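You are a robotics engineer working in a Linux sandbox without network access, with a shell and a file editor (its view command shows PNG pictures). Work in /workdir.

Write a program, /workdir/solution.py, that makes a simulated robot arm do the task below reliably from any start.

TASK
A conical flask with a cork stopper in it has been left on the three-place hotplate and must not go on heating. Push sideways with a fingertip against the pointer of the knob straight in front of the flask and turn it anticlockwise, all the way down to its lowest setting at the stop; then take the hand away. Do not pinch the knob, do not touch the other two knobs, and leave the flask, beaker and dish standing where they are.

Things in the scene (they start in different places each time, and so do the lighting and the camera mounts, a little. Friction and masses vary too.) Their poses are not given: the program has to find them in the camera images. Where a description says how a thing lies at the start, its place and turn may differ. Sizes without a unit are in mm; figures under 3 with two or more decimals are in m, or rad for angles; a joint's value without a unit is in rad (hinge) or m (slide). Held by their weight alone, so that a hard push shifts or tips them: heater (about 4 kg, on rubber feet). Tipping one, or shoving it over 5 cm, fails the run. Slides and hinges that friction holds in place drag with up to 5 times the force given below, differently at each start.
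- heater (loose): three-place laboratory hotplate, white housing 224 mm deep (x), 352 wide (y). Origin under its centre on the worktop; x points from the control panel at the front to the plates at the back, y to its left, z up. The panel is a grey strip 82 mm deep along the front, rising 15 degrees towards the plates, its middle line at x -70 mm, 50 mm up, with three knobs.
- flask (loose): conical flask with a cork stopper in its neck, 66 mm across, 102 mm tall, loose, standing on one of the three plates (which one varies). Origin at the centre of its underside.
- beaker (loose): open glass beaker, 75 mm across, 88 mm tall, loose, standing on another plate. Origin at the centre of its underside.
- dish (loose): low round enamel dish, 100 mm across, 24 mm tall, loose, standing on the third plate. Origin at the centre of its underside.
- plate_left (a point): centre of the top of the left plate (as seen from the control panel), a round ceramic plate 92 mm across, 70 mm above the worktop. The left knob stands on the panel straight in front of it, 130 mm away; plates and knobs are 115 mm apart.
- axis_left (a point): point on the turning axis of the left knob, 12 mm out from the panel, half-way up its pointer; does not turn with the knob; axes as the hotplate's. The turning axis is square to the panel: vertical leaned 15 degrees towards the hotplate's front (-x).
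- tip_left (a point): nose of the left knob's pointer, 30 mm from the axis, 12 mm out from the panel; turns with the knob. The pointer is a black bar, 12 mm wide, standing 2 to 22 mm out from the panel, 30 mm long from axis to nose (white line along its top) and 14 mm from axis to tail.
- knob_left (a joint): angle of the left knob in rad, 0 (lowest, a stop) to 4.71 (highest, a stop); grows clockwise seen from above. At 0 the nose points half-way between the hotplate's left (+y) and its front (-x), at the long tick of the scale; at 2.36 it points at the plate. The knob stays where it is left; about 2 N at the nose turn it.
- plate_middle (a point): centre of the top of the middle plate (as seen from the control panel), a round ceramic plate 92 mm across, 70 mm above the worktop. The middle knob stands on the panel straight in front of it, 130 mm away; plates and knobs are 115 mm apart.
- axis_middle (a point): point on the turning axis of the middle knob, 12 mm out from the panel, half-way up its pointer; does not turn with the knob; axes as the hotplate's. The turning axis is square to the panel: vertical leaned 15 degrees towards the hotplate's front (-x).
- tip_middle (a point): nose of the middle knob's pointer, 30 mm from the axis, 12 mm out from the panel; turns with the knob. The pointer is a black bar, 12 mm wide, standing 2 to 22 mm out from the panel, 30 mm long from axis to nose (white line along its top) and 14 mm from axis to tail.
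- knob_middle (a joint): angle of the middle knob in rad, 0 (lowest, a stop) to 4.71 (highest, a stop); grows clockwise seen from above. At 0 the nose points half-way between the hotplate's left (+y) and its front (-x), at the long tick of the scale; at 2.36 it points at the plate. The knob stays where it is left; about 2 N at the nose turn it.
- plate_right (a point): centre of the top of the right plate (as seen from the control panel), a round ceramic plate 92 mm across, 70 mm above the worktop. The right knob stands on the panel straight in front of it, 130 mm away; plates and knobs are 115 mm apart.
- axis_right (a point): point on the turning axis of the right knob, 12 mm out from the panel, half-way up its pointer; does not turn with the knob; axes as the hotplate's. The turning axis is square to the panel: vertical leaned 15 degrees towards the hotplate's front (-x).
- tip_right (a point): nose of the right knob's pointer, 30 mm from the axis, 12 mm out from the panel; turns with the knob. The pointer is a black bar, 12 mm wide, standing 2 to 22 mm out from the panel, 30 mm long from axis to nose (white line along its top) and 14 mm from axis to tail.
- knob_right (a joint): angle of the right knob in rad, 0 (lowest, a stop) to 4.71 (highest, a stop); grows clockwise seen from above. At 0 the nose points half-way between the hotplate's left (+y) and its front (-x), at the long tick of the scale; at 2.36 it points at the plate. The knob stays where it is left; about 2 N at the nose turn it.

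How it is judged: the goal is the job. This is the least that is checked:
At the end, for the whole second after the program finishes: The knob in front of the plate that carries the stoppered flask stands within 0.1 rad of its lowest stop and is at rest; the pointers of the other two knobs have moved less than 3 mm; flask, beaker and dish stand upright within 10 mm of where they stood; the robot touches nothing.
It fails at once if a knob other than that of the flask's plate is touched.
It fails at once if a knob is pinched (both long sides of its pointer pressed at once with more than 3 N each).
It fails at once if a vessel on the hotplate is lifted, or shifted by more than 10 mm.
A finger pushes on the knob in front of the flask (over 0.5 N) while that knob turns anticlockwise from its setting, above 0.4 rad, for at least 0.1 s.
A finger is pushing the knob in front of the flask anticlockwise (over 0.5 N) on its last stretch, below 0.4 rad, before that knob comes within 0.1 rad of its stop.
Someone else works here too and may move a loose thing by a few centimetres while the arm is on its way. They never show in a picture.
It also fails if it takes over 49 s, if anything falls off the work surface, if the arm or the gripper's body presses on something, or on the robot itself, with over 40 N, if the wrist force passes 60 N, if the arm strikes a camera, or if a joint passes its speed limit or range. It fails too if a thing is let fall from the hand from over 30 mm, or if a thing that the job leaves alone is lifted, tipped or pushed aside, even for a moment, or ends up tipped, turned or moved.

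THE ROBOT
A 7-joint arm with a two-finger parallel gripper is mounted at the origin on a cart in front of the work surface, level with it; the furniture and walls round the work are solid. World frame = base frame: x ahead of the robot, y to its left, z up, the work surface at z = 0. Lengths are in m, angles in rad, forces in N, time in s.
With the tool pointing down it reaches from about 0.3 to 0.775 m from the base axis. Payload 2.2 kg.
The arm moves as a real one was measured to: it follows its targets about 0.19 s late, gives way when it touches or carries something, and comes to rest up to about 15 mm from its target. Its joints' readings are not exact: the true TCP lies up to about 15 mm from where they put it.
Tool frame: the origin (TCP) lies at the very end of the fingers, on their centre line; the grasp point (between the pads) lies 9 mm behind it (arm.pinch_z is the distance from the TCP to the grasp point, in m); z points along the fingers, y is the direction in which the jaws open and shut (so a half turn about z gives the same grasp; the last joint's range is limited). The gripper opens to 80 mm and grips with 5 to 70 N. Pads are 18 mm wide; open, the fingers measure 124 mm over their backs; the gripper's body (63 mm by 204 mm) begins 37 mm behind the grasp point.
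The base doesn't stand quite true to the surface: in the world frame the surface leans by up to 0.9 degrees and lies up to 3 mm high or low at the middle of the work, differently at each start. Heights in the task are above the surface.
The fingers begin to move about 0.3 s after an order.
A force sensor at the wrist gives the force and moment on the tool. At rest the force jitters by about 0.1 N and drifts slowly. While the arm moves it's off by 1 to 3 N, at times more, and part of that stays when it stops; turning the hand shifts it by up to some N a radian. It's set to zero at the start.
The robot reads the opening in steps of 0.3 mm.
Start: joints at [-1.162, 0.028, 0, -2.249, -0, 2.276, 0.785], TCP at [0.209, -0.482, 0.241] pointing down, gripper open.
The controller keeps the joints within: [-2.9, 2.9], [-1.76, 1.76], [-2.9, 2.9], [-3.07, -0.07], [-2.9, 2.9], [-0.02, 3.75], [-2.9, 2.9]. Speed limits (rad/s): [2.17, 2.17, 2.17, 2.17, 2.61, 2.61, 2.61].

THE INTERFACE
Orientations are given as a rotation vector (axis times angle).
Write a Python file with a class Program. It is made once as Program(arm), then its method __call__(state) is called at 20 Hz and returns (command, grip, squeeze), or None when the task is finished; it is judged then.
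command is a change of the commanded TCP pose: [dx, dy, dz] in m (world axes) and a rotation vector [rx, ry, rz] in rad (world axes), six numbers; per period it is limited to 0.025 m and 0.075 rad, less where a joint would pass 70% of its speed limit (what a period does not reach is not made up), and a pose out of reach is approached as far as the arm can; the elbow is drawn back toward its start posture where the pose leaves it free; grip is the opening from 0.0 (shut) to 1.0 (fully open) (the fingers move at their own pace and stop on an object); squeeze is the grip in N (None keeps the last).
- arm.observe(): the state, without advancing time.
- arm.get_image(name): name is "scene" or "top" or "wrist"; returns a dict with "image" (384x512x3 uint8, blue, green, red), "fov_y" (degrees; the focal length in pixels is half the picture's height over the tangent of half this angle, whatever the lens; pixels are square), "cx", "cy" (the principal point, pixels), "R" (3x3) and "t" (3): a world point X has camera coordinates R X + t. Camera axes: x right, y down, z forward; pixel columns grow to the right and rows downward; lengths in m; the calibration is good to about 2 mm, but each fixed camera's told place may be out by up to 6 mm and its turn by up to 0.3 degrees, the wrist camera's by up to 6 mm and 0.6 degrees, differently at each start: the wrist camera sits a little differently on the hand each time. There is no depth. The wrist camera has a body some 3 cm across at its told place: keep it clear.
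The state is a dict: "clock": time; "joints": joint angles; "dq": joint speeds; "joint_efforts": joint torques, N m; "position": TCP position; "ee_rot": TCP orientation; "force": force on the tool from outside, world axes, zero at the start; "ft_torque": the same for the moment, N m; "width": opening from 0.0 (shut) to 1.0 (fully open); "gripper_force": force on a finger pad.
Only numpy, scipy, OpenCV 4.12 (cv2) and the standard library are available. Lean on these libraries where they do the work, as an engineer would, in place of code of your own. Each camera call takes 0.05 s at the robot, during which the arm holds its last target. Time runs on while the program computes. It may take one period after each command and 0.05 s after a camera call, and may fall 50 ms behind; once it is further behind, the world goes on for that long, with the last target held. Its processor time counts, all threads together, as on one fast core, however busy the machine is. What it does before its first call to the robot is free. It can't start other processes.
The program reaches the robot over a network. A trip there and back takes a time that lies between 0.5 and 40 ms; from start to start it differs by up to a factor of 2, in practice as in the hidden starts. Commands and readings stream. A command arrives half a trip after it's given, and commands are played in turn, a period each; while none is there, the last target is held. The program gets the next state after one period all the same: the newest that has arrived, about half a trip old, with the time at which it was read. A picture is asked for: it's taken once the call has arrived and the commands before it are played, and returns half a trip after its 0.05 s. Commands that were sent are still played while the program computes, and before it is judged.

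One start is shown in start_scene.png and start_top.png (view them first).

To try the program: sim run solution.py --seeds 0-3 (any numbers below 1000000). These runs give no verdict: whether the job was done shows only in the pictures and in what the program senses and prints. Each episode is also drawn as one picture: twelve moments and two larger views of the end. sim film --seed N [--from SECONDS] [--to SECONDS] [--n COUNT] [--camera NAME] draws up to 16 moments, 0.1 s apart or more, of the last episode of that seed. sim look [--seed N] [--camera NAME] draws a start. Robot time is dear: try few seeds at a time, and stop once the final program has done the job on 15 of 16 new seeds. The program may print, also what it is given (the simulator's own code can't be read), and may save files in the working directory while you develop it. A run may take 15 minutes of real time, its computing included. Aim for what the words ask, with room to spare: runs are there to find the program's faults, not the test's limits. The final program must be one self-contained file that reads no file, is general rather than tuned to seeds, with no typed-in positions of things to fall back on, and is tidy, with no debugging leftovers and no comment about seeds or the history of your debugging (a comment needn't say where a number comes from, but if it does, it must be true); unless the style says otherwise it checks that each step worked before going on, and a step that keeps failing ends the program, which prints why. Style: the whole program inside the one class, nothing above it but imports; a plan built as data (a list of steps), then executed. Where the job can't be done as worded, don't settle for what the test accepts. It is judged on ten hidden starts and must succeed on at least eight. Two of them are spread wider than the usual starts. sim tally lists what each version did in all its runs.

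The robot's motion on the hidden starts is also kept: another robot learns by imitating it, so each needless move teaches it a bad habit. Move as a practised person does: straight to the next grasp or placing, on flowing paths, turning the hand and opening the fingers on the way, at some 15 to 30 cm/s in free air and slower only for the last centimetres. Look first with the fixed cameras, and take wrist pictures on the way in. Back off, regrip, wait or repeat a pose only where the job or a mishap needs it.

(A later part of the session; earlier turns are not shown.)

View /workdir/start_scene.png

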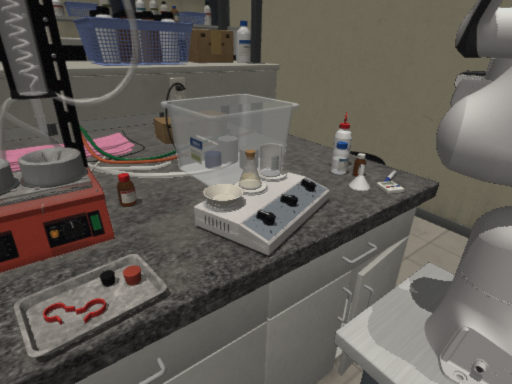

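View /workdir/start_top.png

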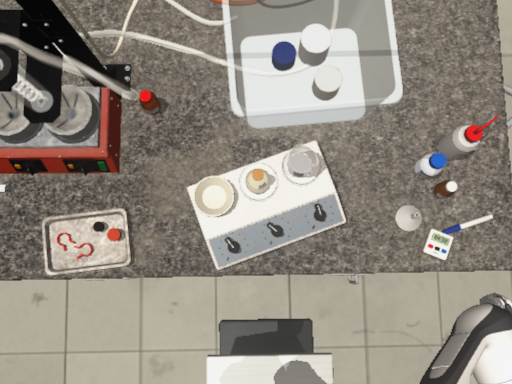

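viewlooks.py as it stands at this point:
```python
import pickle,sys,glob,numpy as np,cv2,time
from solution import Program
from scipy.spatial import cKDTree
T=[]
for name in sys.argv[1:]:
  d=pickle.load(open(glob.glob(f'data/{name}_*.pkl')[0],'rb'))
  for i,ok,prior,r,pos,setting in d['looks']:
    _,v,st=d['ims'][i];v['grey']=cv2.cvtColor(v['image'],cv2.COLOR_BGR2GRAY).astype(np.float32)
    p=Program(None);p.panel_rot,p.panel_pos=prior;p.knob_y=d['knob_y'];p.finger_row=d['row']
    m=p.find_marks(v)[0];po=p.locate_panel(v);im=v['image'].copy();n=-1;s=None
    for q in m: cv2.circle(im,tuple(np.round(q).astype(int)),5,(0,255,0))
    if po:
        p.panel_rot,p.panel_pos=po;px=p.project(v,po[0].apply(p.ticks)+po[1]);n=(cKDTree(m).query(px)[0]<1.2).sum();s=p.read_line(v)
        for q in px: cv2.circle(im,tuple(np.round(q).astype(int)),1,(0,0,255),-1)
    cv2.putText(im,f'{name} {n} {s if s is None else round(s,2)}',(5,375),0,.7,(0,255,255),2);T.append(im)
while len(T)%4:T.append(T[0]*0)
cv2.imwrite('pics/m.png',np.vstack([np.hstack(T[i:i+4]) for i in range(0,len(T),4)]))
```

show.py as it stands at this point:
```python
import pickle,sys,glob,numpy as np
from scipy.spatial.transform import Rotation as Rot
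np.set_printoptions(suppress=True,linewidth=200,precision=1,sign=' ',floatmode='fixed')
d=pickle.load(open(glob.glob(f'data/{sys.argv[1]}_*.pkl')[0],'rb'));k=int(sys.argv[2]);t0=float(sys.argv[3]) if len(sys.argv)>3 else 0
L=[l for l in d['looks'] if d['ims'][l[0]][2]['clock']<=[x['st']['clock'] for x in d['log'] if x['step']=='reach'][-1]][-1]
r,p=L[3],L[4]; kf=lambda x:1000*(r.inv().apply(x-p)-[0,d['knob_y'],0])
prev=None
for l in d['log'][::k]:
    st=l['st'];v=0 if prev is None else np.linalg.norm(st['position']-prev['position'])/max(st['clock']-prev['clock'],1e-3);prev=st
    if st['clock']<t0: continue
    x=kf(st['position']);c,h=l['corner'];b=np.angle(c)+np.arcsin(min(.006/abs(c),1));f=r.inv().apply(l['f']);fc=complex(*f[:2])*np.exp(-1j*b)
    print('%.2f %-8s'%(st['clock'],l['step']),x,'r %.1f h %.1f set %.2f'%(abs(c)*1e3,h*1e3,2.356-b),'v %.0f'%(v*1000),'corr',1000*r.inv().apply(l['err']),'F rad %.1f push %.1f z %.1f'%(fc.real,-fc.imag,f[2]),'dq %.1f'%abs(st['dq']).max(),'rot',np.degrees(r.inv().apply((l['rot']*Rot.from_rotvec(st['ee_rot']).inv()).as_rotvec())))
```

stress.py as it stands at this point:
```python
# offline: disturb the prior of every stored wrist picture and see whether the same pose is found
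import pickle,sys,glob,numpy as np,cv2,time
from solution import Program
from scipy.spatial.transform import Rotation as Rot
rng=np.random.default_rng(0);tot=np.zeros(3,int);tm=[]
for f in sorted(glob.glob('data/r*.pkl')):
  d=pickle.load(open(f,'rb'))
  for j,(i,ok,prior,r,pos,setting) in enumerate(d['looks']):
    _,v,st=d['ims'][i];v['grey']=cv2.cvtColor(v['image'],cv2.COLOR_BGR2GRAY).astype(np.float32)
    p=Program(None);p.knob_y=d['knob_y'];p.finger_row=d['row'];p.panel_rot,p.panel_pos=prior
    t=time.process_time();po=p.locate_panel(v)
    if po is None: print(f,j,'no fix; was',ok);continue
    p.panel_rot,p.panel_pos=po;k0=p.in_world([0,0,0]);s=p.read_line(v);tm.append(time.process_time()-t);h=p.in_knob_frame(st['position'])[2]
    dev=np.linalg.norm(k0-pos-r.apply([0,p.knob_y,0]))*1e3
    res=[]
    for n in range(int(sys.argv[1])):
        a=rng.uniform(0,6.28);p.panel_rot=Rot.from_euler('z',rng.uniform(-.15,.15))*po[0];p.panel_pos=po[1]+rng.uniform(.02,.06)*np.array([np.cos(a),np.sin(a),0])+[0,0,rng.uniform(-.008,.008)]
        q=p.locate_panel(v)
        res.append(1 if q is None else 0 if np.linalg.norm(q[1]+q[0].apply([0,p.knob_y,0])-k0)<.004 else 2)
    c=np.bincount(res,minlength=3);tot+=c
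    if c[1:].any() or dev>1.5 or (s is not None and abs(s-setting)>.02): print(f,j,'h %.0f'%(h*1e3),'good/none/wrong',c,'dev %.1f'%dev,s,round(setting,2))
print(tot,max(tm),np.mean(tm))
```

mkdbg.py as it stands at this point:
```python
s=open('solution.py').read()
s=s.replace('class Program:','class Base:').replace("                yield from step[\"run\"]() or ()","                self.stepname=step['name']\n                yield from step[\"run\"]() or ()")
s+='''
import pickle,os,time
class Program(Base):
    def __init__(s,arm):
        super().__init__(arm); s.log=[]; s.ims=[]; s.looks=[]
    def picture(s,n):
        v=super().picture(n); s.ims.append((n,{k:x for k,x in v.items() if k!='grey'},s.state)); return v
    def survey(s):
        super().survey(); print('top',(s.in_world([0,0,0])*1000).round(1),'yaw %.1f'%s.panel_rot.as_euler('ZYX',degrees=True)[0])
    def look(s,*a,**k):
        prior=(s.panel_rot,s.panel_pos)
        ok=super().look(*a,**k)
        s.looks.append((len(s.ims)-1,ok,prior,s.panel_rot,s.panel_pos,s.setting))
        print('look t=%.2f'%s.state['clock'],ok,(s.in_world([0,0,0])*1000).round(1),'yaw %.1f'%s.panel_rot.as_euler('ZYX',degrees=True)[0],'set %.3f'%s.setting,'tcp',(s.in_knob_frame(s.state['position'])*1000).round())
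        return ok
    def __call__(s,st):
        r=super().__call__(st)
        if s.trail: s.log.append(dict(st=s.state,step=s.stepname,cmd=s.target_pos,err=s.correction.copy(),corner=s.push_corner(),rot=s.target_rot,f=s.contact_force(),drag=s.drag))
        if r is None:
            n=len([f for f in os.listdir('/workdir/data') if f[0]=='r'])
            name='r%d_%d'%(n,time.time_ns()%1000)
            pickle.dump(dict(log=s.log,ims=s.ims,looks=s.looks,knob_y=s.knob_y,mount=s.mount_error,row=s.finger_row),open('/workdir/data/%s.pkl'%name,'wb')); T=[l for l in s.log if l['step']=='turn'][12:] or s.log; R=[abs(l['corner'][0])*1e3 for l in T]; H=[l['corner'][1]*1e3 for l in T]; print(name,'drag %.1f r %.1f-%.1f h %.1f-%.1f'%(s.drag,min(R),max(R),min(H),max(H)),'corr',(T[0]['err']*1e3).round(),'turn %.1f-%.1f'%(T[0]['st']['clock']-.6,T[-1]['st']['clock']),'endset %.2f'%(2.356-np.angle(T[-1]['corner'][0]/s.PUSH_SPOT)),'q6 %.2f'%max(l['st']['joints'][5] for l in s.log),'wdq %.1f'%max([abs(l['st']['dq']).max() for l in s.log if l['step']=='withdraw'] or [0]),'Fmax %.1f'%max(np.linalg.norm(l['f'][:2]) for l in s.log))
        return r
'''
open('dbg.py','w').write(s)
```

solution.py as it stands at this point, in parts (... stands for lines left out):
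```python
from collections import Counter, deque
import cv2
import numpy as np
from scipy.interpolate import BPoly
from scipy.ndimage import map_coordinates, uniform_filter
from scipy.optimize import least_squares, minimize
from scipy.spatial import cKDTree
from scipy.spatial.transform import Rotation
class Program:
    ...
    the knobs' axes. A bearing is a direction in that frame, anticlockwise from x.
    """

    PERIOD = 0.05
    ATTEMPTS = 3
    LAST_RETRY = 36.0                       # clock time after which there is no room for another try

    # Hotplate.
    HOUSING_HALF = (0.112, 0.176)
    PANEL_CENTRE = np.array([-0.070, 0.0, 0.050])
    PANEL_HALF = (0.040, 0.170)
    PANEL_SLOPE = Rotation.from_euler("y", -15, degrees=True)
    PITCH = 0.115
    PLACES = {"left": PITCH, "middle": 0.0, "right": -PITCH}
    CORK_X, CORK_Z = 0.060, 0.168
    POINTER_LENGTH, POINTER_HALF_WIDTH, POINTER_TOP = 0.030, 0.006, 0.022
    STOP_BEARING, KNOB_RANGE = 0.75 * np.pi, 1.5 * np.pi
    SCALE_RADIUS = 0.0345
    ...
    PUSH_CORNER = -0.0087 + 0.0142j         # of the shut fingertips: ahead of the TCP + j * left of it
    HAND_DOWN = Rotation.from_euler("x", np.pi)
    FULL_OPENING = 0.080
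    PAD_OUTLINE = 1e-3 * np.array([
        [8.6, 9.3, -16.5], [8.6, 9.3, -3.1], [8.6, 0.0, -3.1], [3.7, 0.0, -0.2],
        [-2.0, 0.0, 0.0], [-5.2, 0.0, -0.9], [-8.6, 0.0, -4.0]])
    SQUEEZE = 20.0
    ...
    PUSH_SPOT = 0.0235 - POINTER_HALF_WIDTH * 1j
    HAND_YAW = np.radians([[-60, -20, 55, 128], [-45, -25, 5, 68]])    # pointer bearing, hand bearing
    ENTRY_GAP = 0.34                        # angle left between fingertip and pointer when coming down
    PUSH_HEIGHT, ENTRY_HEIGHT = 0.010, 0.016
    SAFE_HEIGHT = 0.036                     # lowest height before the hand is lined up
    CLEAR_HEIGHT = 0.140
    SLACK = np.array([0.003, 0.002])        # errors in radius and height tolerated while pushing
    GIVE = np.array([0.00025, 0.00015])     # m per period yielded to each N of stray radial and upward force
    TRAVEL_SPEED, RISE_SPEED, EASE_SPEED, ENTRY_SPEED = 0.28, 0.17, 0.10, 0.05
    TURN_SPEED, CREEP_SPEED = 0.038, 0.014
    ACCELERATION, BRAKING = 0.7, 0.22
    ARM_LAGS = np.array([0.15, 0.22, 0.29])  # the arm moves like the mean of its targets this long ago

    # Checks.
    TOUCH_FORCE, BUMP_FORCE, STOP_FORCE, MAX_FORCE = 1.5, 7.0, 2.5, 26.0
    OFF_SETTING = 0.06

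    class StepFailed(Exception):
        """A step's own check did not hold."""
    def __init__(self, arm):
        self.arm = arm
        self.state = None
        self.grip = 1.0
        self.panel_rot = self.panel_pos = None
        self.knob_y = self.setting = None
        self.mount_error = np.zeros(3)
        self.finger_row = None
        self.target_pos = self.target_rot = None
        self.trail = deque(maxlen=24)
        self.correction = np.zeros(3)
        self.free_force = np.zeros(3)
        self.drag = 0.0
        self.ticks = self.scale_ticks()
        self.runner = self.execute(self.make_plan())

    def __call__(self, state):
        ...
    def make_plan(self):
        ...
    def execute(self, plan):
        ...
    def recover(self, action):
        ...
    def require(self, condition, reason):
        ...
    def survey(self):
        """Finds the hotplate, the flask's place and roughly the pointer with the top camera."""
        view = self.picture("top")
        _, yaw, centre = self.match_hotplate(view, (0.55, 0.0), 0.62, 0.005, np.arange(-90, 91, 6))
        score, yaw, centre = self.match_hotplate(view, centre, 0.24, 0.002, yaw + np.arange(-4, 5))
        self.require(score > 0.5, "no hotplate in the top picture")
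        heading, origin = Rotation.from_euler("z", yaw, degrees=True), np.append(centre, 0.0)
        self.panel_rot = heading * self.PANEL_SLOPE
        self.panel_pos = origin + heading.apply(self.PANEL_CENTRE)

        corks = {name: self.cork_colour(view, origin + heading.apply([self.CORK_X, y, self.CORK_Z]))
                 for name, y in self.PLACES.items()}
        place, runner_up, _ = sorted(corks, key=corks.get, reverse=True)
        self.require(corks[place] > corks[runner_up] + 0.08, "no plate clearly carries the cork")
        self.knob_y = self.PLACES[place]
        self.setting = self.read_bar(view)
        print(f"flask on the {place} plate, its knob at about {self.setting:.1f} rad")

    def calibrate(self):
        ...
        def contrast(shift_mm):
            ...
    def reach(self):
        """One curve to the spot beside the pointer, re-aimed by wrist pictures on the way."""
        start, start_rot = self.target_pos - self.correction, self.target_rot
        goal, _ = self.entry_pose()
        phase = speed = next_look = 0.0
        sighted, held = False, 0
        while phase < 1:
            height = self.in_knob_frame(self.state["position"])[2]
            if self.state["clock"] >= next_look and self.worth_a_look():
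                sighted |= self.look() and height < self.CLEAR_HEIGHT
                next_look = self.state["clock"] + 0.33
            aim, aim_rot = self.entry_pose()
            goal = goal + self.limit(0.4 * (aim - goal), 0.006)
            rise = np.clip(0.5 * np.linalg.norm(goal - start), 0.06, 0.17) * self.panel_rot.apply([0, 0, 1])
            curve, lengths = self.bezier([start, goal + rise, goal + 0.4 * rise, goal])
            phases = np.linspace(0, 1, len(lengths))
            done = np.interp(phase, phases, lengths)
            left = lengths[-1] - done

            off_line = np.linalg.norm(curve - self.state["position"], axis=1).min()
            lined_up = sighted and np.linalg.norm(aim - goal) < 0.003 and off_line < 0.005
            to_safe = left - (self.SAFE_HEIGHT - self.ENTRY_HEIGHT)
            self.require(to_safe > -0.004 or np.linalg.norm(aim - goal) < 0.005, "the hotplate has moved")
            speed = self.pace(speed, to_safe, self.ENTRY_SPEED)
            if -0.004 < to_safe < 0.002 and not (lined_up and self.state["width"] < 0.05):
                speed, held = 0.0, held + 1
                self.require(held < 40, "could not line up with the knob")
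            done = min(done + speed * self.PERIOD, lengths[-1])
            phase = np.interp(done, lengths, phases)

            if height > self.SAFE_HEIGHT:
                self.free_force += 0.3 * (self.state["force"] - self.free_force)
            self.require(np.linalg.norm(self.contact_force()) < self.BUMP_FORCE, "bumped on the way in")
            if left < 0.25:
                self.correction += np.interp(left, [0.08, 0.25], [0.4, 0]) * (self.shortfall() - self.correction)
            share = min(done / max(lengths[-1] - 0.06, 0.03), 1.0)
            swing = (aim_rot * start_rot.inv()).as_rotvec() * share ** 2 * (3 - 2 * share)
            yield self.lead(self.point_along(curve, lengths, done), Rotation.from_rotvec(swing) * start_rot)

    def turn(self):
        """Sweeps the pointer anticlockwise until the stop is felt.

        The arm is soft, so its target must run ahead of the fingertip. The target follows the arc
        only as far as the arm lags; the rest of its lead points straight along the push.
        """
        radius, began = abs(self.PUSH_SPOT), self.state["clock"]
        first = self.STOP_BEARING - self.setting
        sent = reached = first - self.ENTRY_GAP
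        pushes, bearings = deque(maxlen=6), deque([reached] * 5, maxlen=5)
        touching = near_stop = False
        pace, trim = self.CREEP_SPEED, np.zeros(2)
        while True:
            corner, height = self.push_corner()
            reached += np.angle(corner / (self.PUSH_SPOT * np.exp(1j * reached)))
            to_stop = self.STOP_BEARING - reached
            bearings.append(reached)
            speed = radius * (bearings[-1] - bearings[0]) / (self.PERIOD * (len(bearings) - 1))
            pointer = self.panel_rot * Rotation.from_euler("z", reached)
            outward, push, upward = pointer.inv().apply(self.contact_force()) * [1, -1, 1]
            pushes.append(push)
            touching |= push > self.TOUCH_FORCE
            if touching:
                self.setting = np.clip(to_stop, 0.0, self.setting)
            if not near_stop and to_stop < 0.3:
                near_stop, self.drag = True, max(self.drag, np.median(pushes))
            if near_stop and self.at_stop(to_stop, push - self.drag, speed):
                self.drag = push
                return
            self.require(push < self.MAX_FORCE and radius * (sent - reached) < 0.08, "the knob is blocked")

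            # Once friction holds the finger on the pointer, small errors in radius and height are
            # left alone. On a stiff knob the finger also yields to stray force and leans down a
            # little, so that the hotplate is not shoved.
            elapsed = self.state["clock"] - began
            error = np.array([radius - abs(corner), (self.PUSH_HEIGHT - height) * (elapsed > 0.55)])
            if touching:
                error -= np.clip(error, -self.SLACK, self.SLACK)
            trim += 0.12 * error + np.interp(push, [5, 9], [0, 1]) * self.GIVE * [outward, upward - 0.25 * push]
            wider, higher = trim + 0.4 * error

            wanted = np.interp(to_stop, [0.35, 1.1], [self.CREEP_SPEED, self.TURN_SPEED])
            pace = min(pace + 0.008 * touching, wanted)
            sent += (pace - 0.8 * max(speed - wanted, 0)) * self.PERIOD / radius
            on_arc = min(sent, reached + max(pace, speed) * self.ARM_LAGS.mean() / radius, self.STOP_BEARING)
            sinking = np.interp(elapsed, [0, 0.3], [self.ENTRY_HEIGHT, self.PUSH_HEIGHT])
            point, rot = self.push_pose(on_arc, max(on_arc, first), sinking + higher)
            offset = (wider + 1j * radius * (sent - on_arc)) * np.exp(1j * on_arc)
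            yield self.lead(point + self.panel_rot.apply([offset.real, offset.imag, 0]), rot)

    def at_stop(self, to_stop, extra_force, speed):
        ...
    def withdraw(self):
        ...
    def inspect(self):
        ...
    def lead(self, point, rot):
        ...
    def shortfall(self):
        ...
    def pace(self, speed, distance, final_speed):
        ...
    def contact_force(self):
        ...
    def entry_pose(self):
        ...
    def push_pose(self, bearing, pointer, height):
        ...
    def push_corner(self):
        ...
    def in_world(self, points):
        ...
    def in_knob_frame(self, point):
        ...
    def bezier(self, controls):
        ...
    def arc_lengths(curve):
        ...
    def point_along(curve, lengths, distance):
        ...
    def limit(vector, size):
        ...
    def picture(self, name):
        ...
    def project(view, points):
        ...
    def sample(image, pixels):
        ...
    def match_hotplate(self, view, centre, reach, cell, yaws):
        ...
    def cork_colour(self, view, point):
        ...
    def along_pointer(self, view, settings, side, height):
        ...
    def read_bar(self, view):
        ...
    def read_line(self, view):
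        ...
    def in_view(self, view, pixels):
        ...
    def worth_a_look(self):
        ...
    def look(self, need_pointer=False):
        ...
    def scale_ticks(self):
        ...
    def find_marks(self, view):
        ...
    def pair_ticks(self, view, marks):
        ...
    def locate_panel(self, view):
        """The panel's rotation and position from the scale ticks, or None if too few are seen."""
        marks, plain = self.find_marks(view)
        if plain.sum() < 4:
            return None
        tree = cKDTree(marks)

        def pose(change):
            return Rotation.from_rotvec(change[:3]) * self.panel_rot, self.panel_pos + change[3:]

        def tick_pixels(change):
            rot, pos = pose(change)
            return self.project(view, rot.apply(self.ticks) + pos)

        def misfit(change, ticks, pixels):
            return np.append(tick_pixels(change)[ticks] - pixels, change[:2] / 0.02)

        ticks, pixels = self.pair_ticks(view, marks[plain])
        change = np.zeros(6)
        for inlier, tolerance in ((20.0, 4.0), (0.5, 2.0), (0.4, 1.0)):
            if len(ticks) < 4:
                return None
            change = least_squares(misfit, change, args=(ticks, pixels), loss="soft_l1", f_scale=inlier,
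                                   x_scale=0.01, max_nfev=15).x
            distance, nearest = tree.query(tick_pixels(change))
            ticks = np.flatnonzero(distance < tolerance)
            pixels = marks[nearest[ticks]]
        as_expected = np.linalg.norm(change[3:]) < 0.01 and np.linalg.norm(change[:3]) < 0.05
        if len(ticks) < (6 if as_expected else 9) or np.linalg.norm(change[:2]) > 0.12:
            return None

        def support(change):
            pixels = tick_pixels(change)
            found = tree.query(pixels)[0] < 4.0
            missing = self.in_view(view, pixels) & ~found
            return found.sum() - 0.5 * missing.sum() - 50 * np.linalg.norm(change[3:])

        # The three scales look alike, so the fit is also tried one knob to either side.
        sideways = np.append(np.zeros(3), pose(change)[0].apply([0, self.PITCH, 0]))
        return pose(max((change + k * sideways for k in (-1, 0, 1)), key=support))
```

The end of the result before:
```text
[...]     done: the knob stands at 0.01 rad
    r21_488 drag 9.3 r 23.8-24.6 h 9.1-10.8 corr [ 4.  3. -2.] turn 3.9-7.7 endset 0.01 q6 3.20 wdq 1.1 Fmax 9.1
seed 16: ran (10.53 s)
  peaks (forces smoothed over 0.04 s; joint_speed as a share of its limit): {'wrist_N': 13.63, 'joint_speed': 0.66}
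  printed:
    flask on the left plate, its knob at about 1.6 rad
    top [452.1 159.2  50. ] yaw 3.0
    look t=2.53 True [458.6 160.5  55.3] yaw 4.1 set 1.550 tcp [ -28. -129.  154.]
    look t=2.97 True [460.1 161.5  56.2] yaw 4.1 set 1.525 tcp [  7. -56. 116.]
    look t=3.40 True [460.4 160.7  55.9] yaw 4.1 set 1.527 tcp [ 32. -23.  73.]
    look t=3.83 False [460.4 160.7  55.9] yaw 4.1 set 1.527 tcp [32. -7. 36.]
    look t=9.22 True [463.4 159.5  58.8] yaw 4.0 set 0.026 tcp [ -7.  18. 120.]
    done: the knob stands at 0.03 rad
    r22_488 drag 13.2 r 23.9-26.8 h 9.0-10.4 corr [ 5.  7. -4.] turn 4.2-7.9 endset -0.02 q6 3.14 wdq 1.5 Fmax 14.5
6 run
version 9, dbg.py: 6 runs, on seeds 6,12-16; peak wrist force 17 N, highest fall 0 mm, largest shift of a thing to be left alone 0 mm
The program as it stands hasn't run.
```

```bash
cd /workdir; python3 viewlooks.py r21 r22 r8 r19; python3 stress.py 3 | tail -30;  python3 show.py r18 3 5.5
```

View /workdir/pics/m.png

```text
data/r13_880.pkl 3 h 33 good/none/wrong [0 3 0] dev 0.0 None 2.58
data/r14_674.pkl 0 h 199 good/none/wrong [0 3 0] dev 0.0 None 1.65
data/r14_674.pkl 4 h 32 good/none/wrong [0 3 0] dev 0.0 None 1.69
data/r21_488.pkl 0 no fix; was False
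data/r22_488.pkl 3 no fix; was False
data/r6_307.pkl 3 h 120 good/none/wrong [0 3 0] dev 4.3 0.021312018835457882 2.52
data/r6_307.pkl 4 h 125 good/none/wrong [3 0 0] dev 4.3 0.01944748942380987 2.52
data/r7_908.pkl 4 h 31 good/none/wrong [2 1 0] dev 0.0 None 1.7
data/r8_597.pkl 0 h 176 good/none/wrong [0 3 0] dev 0.0 None 1.6
data/r8_597.pkl 2 h 85 good/none/wrong [2 1 0] dev 0.0 1.5927608459624139 1.59
data/r8_597.pkl 3 no fix; was False
[319  17   0] 0.029305332999999933 0.023105595553571494
5.57 turn     [ 31.9 -10.2   9.6] r 25.1 h 9.1 set 1.92 v 21 corr [ 4.1  0.3 -3.8] F rad 0.6 push 11.9 z 3.7 dq 0.2 rot [ 1.2  1.6  6.8]
5.72 turn     [32.0 -6.6  9.6] r 25.4 h 9.0 set 1.80 v 24 corr [ 4.1  0.3 -3.8] F rad 0.8 push 11.5 z 4.7 dq 0.2 rot [ 1.3  2.0  6.8]
5.87 turn     [31.5 -2.4  9.6] r 25.7 h 8.9 set 1.64 v 28 corr [ 4.1  0.3 -3.8] F rad 0.6 push 11.7 z 4.5 dq 0.2 rot [  1.3   2.4  10.6]
6.02 turn     [ 30.1   2.3   9.7] r 25.9 h 9.0 set 1.46 v 33 corr [ 4.1  0.3 -3.8] F rad 0.5 push 11.8 z 3.3 dq 0.4 rot [  1.1   2.7  15.5]
6.17 turn     [ 28.8   6.9   9.8] r 25.9 h 9.0 set 1.29 v 32 corr [ 4.1  0.3 -3.8] F rad 2.2 push 12.0 z 2.7 dq 0.6 rot [  0.8   2.9  16.7]
6.32 turn     [ 27.3  11.2   9.8] r 25.9 h 8.9 set 1.14 v 30 corr [ 4.1  0.3 -3.8] F rad 4.1 push 12.5 z 2.9 dq 0.6 rot [  0.6   3.1  15.7]
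6.47 turn     [ 24.8  15.4   9.8] r 26.0 h 8.9 set 0.97 v 32 corr [ 4.1  0.3 -3.8] F rad 3.3 push 12.6 z 3.5 dq 0.6 rot [  0.4   3.2  13.7]
6.62 turn     [ 20.4  19.3   9.7] r 26.3 h 8.8 set 0.75 v 39 corr [ 4.1  0.3 -3.8] F rad 1.4 push 12.2 z 4.0 dq 0.5 rot [  0.1   3.2  16.1]
6.77 turn     [ 14.6  22.0   9.6] r 26.4 h 8.8 set 0.50 v 43 corr [ 4.1  0.3 -3.8] F rad 2.1 push 12.3 z 4.2 dq 0.7 rot [-0.2  2.9 19.5]
6.92 turn     [  9.4  23.8   9.4] r 26.2 h 8.7 set 0.28 v 36 corr [ 4.1  0.3 -3.8] F rad 3.5 push 11.3 z 6.7 dq 0.8 rot [-0.3  2.6 14.3]
7.07 turn     [  5.3  24.9   9.5] r 26.1 h 8.8 set 0.11 v 29 corr [ 4.1  0.3 -3.8] F rad 3.3 push 11.5 z 4.2 dq 0.6 rot [-0.4  2.4  4.9]
7.22 turn     [  3.5  25.2   9.5] r 26.3 h 8.8 set 0.04 v 12 corr [ 4.1  0.3 -3.8] F rad 0.4 push 11.8 z 3.2 dq 0.2 rot [-0.5  2.3  1.4]
7.37 turn     [  3.4  25.6   9.5] r 26.3 h 8.8 set 0.04 v 2 corr [ 4.1  0.3 -3.8] F rad 0.1 push 12.2 z 3.9 dq 0.1 rot [-0.5  2.3  0.2]
7.52 turn     [  3.3  25.7   9.5] r 26.3 h 8.8 set 0.03 v 1 corr [ 4.1  0.3 -3.8] F rad -0.3 push 13.2 z 2.8 dq 0.1 rot [-0.5  2.3 -0.4]
7.67 turn     [  3.2  25.7   9.6] r 26.3 h 8.9 set 0.03 v 1 corr [ 4.1  0.3 -3.8] F rad -0.4 push 14.7 z 0.6 dq 0.1 rot [-0.5  2.4 -0.7]
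7.82 withdraw [  3.2  25.6   9.7] r 26.2 h 8.9 set 0.03 v 0 corr [ 4.1  0.3 -3.8] F rad -0.1 push 15.8 z 0.7 dq 0.1 rot [-0.6  2.4 -0.8]
7.97 withdraw [  3.9  26.1   9.6] r 26.3 h 8.8 set 0.06 v 6 corr [ 4.1  0.3 -3.8] F rad 0.7 push 5.6 z 3.7 dq 0.2 rot [-0.6  4.0 -0.6]
8.12 withdraw [  4.5  26.5   9.3] r 26.6 h 8.8 set 0.09 v 5 corr [ 4.1  0.3 -3.8] F rad -0.8 push -1.5 z -0.1 dq 0.6 rot [-0.4  6.9  0.0]
8.27 withdraw [  5.4  28.8  17.4] r 28.4 h 17.9 set 0.17 v 56 corr [ 4.1  0.3 -3.8] F rad 0.1 push -0.5 z -1.3 dq 1.1 rot [-0.8  7.1  0.6]
8.42 withdraw [  5.8  22.1  39.5] r 22.2 h 41.1 set 0.02 v 154 corr [ 4.1  0.3 -3.8] F rad -0.3 push -0.4 z 0.1 dq 1.1 rot [-0.8  6.8  0.8]
8.57 withdraw [  0.8  14.8  65.4] r 19.7 h 68.1 set -0.43 v 182 corr [ 4.1  0.3 -3.8] F rad 0.1 push -0.5 z 0.6 dq 1.0 rot [-0.5  4.7  0.6]
8.72 withdraw [-4.5 11.6 89.1] r 22.4 h 92.8 set -0.65 v 164 corr [ 4.1  0.3 -3.8] F rad 0.2 push -1.3 z 1.4 dq 0.7 rot [-0.1  1.5  0.4]
8.87 withdraw [ -5.9   9.6 107.8] r 23.0 h 111.7 set -0.74 v 125 corr [ 4.1  0.3 -3.8] F rad 0.5 push -1.3 z 1.0 dq 0.4 rot [ 0.2  0.5  0.3]
```

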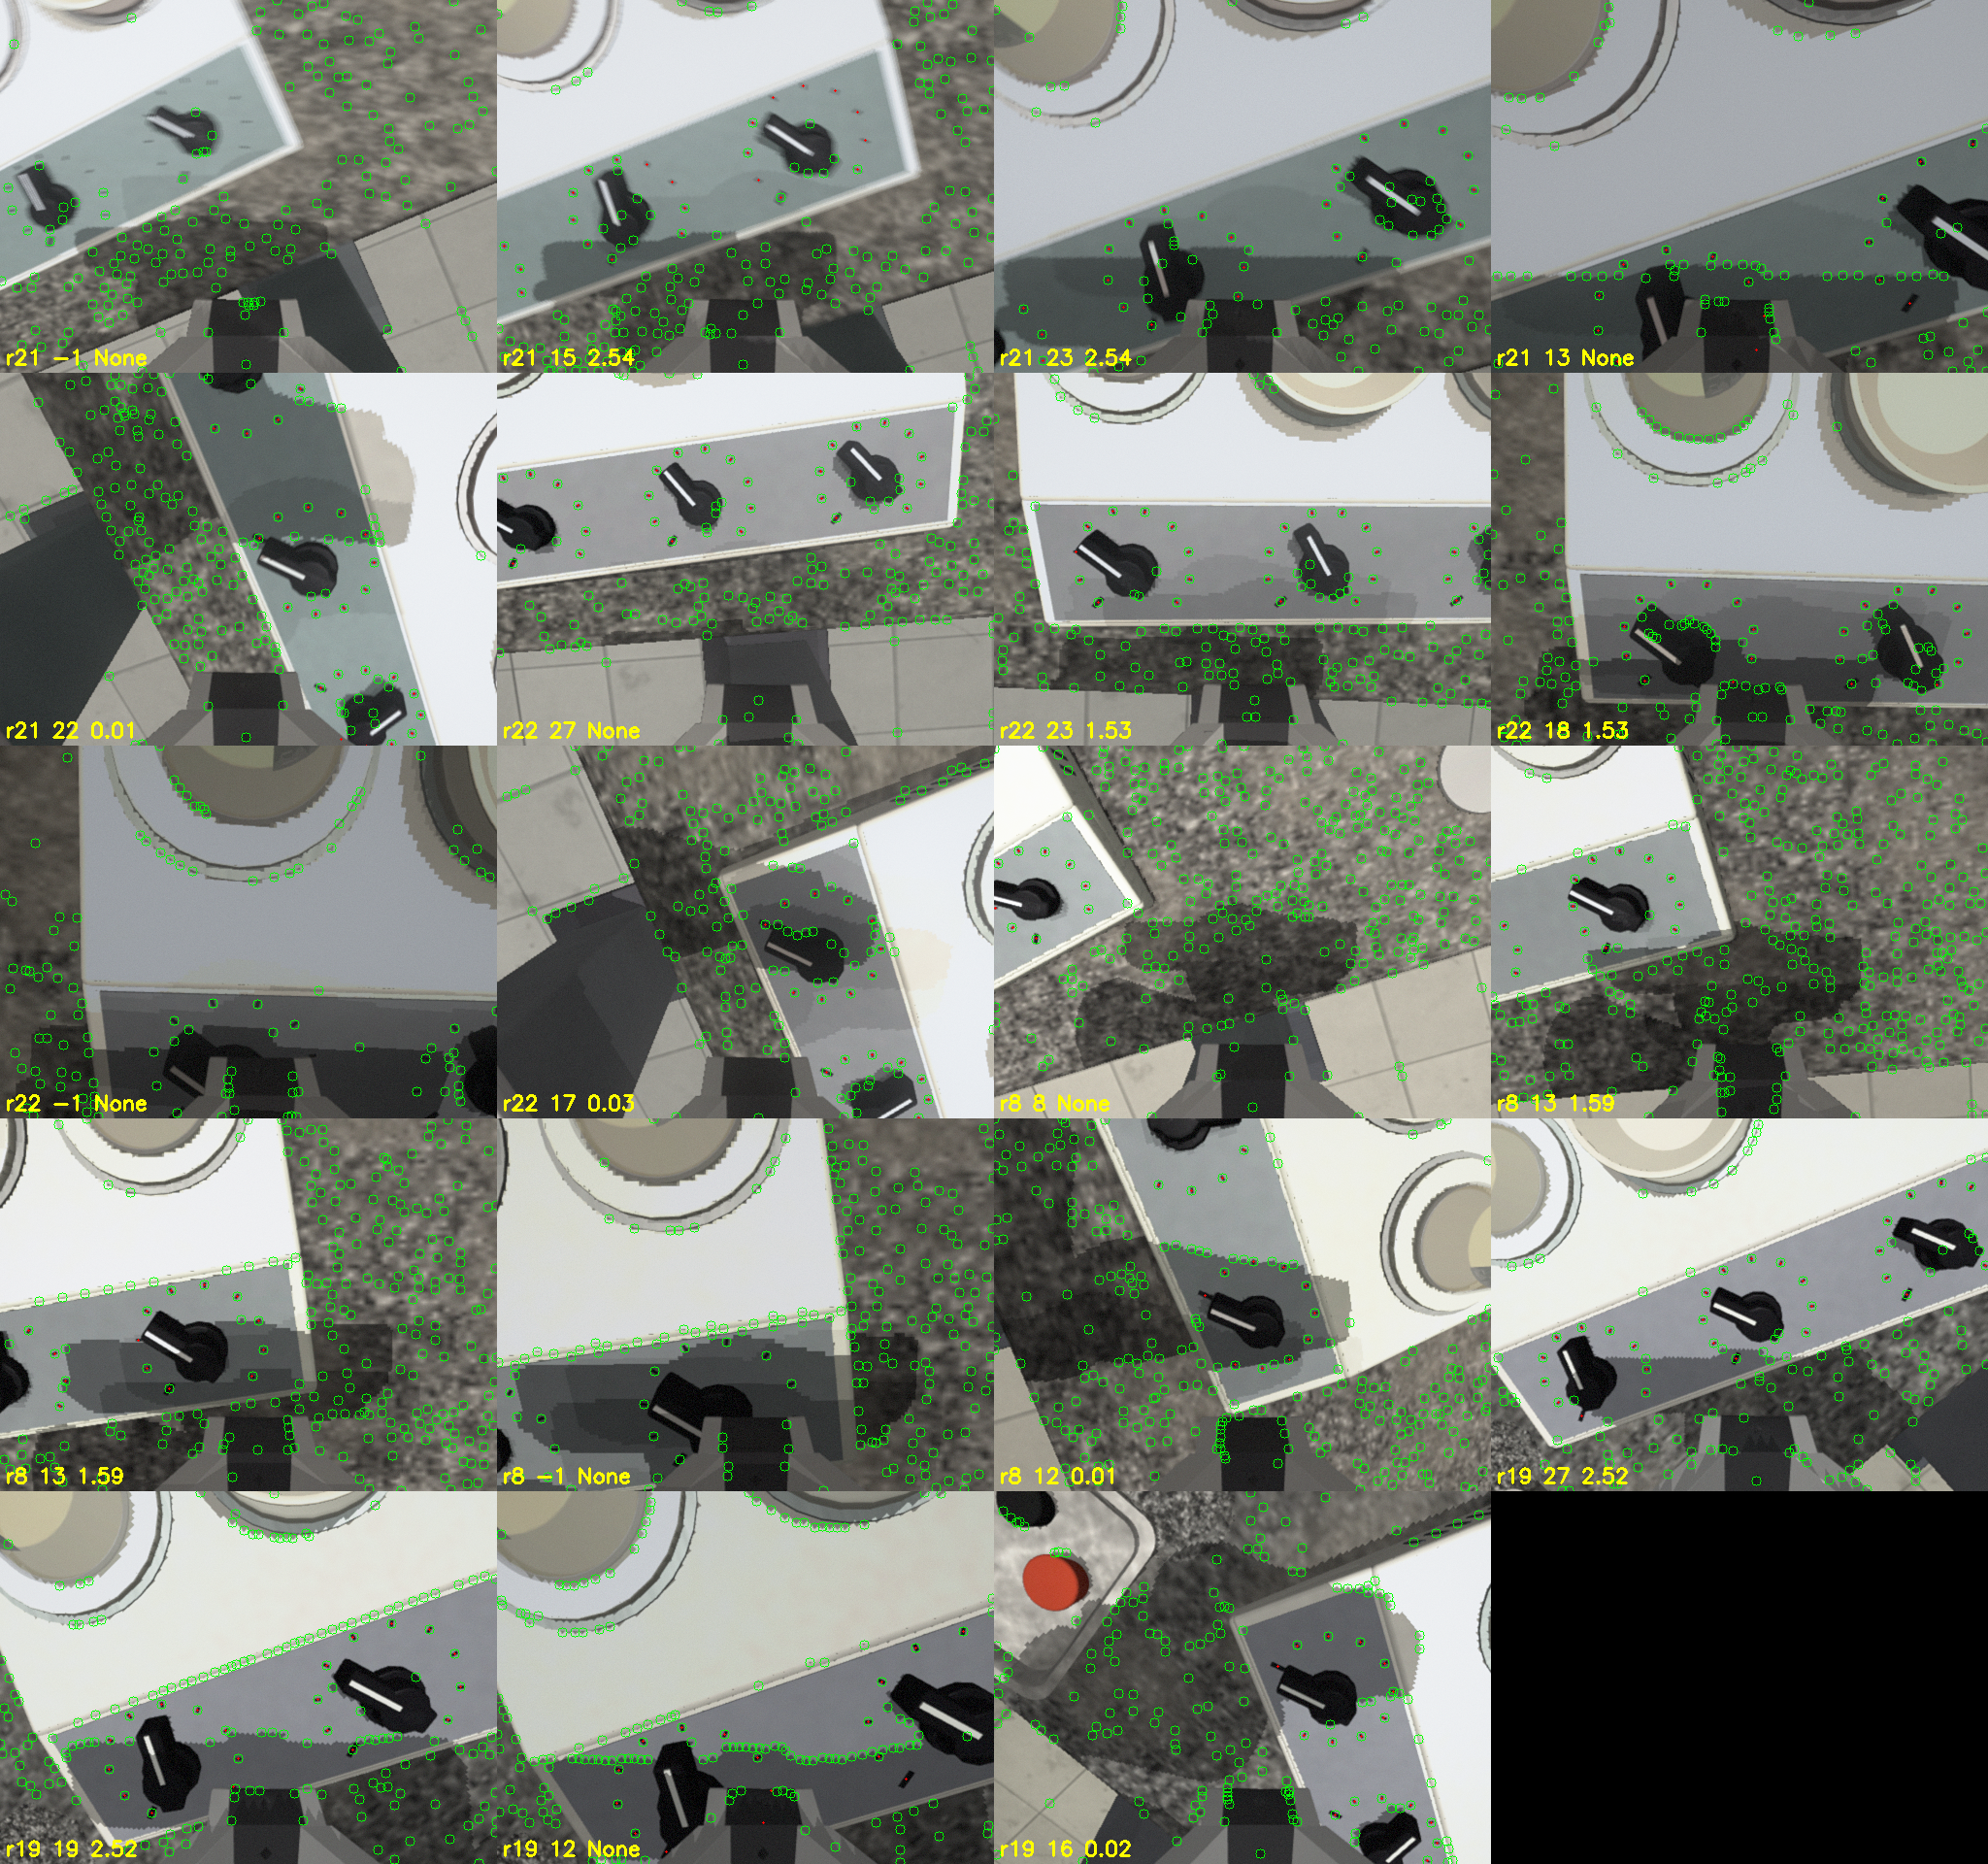

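```bash
cd /workdir; cat > t14.py <<'E'
import pickle,sys,glob,numpy as np,cv2
from solution import Program
from scipy.spatial import cKDTree
import solution
o=[];cs=[]
om=solution.minimize
def mm(*a,**k):
    r=om(*a,**k);cs.append(-r.fun);return r
solution.minimize=mm
class Arm:
    def get_image(s,n): return s.v
    def observe(s): return s.st
for f in sorted(glob.glob('data/r*.pkl')):
  d=pickle.load(open(f,'rb'))
  a=Arm();a.v,a.st=d['ims'][1][1:];p=Program(a);p.calibrate()
  for i,ok,prior,r,pos,setting in d['looks']:
    if not ok: continue
    _,v,st=d['ims'][i];v['grey']=cv2.cvtColor(v['image'],cv2.COLOR_BGR2GRAY).astype(np.float32)
    px=p.project(v,r.apply(p.ticks)+pos);n=(cKDTree(p.find_marks(v)[0]).query(px)[0]<1).sum();o.append((round(n/p.in_view(v,px).sum(),2),int(n)))
print(sorted(o)[:12],np.round(sorted(cs)[:8],2))
E
python3 t14.py
python3 - <<'E'
s=open('solution.py').read()
def rep(a,b):
    global s
    assert a in s,a
    s=s.replace(a,b)
rep('''            speed = self.pace(speed, to_safe, self.ENTRY_SPEED)
''','''            swing = (aim_rot * start_rot.inv()).as_rotvec()
            swing_length = max(lengths[-1] - 0.06, 0.03)
            speed = self.pace(speed, to_safe, self.ENTRY_SPEED)
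            if done < swing_length:
                speed = min(speed, self.SWING_RATE * swing_length / max(np.linalg.norm(swing), 0.01))
''')
rep('''            share = min(done / max(lengths[-1] - 0.06, 0.03), 1.0)
            swing = (aim_rot * start_rot.inv()).as_rotvec() * share ** 2 * (3 - 2 * share)
            yield self.lead(self.point_along(curve, lengths, done), Rotation.from_rotvec(swing) * start_rot)
''','''            share = min(done / swing_length, 1.0)
            rot = Rotation.from_rotvec(swing * share ** 2 * (3 - 2 * share)) * start_rot
            yield self.lead(self.point_along(curve, lengths, done), rot)
''')
rep("    ACCELERATION, BRAKING = 0.7, 0.22\n","    ACCELERATION, BRAKING = 0.7, 0.22\n    SWING_RATE = 0.85                       # highest mean rate of turning the hand on the way in\n")
rep('''            if not near_stop and to_stop < 0.3:
                near_stop, self.drag = True, max(self.drag, np.median(pushes))
            if near_stop and self.at_stop(to_stop, push - self.drag, speed):
                self.drag = push
                return
''','''            self.hardest_push = max(self.hardest_push, np.median(pushes))
            if not near_stop and to_stop < 0.3:
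                near_stop, drag = True, max(drag, np.median(pushes))
            if near_stop and self.at_stop(to_stop, push - drag, speed):
                return
''')
rep("        touching = near_stop = False\n","        touching = near_stop = False\n        drag = self.hardest_push            # a repeated push must go beyond the earlier one\n")
rep("        self.drag = 0.0\n","        self.hardest_push = 0.0\n")
rep('''        if len(ticks) < (6 if as_expected else 9) or np.linalg.norm(change[:2]) > 0.12:
''','''        needed = max(6 if as_expected else 8, 0.45 * self.in_view(view, tick_pixels(change)).sum())
        if len(ticks) < needed or np.linalg.norm(change[:2]) > 0.12:
''')
rep("self.match_hotplate(view, (0.55, 0.0), 0.62, 0.005,","self.match_hotplate(view, *self.SEARCH_AREA, 0.005,")
rep("\n    # Hotplate.\n","    SEARCH_AREA = (0.55, 0.0), 0.62         # centre and half-width of the part of the worktop searched\n\n    # Hotplate.\n")
open('solution.py','w').write(s)
m=open('mkdbg.py').read().replace('s.drag','s.hardest_push')
open('mkdbg.py','w').write(m)
E
python3 stress.py 6 | tail -12; python3 mkdbg.py
cat > mkinj.py <<'E'
import sys
# pretend the hotplate stood elsewhere until the hand is below a given height
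dx,dy,h=map(float,sys.argv[1:4])
s=open('dbg.py').read().replace('class Program(Base)','class Dbg(Base)')
s+=f'''
class Program(Dbg):
    moved=False
    def picture(s,n):
        v=super().picture(n)
        if s.panel_pos is not None and (s.in_knob_frame(s.state['position'])[2]<{h} or s.stepname=='inspect'): s.moved=True
        if not s.moved and not (n=='wrist' and s.finger_row is None): v['t']=v['t']-v['R']@np.array([{dx},{dy},0])
        return v
'''
open('inj.py','w').write(s)
E
python3 mkinj.py 0.025 -0.03 0.10; sim run inj.py --seeds 17 | grep -v drawn; python3 mkinj.py -0.02 0.03 0.0; sim run inj.py --seeds 18 | grep -v drawn; sim tally | tail -3
```

```text
[(np.float64(0.65), 15), (np.float64(0.85), 17), (np.float64(0.86), 12), (np.float64(0.87), 13), (np.float64(0.88), 22), (np.float64(0.89), 8), (np.float64(0.9), 9), (np.float64(0.9), 18), (np.float64(0.9), 18), (np.float64(0.9), 18), (np.float64(0.91), 20), (np.float64(0.92), 11)] [0.51 0.51 0.57 0.57 0.58 0.58 0.6  0.6 ]
data/r13_880.pkl 3 h 33 good/none/wrong [3 2 1] dev 0.0 None 2.58
data/r14_674.pkl 0 h 199 good/none/wrong [3 3 0] dev 0.0 None 1.65
data/r14_674.pkl 5 h 106 good/none/wrong [5 0 1] dev 0.0 0.008748012121729959 0.01
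data/r21_488.pkl 0 no fix; was False
data/r22_488.pkl 3 no fix; was False
data/r6_307.pkl 3 h 120 good/none/wrong [5 1 0] dev 4.3 0.021312018835457882 2.52
data/r6_307.pkl 4 h 125 good/none/wrong [6 0 0] dev 4.3 0.01944748942380987 2.52
data/r7_908.pkl 4 h 31 good/none/wrong [5 1 0] dev 0.0 None 1.7
data/r8_597.pkl 1 h 134 good/none/wrong [5 1 0] dev 0.0 1.5926625655581754 1.59
data/r8_597.pkl 2 h 85 good/none/wrong [5 1 0] dev 0.0 1.5927608459624139 1.59
data/r8_597.pkl 3 no fix; was False
[659  11   2] 0.024995409000000635 0.019834244642857168
seed 17: ran (17.79 s, 0.05 s of it while the program computed)
  peaks (forces smoothed over 0.04 s; joint_speed as a share of its limit): {'wrist_N': 9.44, 'joint_speed': 0.42}
  printed:
    flask on the right plate, its knob at about 1.5 rad
    top [500.2 -83.2  50. ] yaw 11.0
    look t=1.65 False [500.2 -83.2  50. ] yaw 11.0 set 1.500 tcp [ -76. -120.  193.]
    look t=2.07 True [506.7 -94.3  52.5] yaw 11.2 set 1.538 tcp [-31. -50. 156.]
    look t=2.48 True [508.2 -93.1  53.6] yaw 11.3 set 1.549 tcp [ 10. -23. 106.]
    look t=2.90 False [508.2 -93.1  53.6] yaw 11.3 set 1.549 tcp [ 29. -12.  55.]
    look t=3.32 False [508.2 -93.1  53.6] yaw 11.3 set 1.549 tcp [ 33. -10.  33.]
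    look t=8.79 True [483.9 -65.1  54.6] yaw 11.3 set 1.532 tcp [ 11. -28. 117.]
    inspect failed: the knob still stands at 1.53 rad
    look t=8.86 True [483.9 -65.3  54.4] yaw 11.3 set 1.534 tcp [ 10. -29. 120.]
    look t=9.28 True [484.  -65.3  54.4] yaw 11.3 set 1.534 tcp [  2. -22. 124.]
    look t=9.69 True [483.8 -64.6  54.6] yaw 11.3 set 1.540 tcp [  9. -18. 118.]
    look t=10.12 True [484.1 -63.   54.5] yaw 11.3 set 1.540 tcp [ 17. -16.  99.]
    look t=10.53 True [484.4 -61.6  54.9] yaw 11.4 set 1.545 tcp [ 22. -14.  83.]
    look t=10.95 True [484.6 -60.9  54.7] yaw 11.3 set 1.546 tcp [24. -9. 63.]
    look t=11.37 True [484.6 -60.4  54.6] yaw 11.4 set 1.546 tcp [ 32. -10.  33.]
    look t=16.43 True [484.7 -64.2  55.5] yaw 11.3 set 0.011 tcp [ -5.   9. 122.]
    done: the knob stands at 0.01 rad
    r23_83 drag 7.7 r 21.8-26.2 h 6.7-22.9 corr [ 5. -1. -3.] turn 3.5-15.2 endset 0.02 q6 3.17 wdq 1.1 Fmax 9.5
1 run
seed 18: ran (19.2 s)
  peaks (forces smoothed over 0.04 s; joint_speed as a share of its limit): {'wrist_N': 15.94, 'joint_speed': 0.7}
  printed:
    flask on the right plate, its knob at about 2.1 rad
    top [418.  -70.8  50. ] yaw -1.0
    look t=1.73 True [417.6 -82.   54.1] yaw 0.3 set 2.132 tcp [ -12. -111.  157.]
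    look t=2.17 True [420.2 -80.6  54.8] yaw 0.2 set 2.137 tcp [  7. -57. 125.]
    look t=2.60 True [421.8 -79.3  55. ] yaw 0.2 set 2.133 tcp [ 21. -31.  72.]
    look t=3.03 True [422.  -79.1  55.3] yaw 0.2 set 2.135 tcp [ 29. -25.  35.]
    look t=8.17 True [ 441.1 -111.4   56.7] yaw 0.2 set 2.110 tcp [-21.  41. 104.]
    inspect failed: the knob still stands at 2.11 rad
    look t=8.25 True [ 441.1 -111.5   56.6] yaw 0.2 set 2.109 tcp [-22.  41. 109.]
    look t=8.68 True [ 441.  -112.2   56.5] yaw 0.1 set 2.116 tcp [-25.  32. 124.]
    look t=9.12 True [ 440.6 -112.3   56.3] yaw -0.2 set 2.119 tcp [-19.  22. 130.]
    look t=9.55 True [ 440.9 -111.7   55.8] yaw -0.3 set 2.125 tcp [ -6.   8. 119.]
    look t=9.98 True [ 441.5 -110.3   55.6] yaw -0.1 set 2.127 tcp [ 4. -5. 98.]
    look t=10.42 True [ 440.8 -109.9   54.9] yaw 0.1 set 2.141 tcp [ 19. -16.  81.]
    look t=10.85 True [ 440.2 -109.6   54.4] yaw 0.2 set 2.141 tcp [ 27. -24.  51.]
    withdraw failed: the hand did not come clear
    look t=17.88 True [ 441.  -110.7   55.2] yaw 0.2 set 0.014 tcp [12. 17. 79.]
    done: the knob stands at 0.01 rad
    r24_118 drag 14.2 r 14.7-27.5 h 5.8-22.7 corr [ 4. -1. -2.] turn 3.4-15.4 endset 0.03 q6 3.47 wdq 1.7 Fmax 14.9
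1 run
version 10, inj.py: 1 runs, on seeds 17; peak wrist force 9 N, highest fall 0 mm, largest shift of a thing to be left alone 0 mm
version 11, inj.py: 1 runs, on seeds 18; peak wrist force 16 N, highest fall 0 mm, largest shift of a thing to be left alone 0 mm
The program as it stands hasn't run.
```

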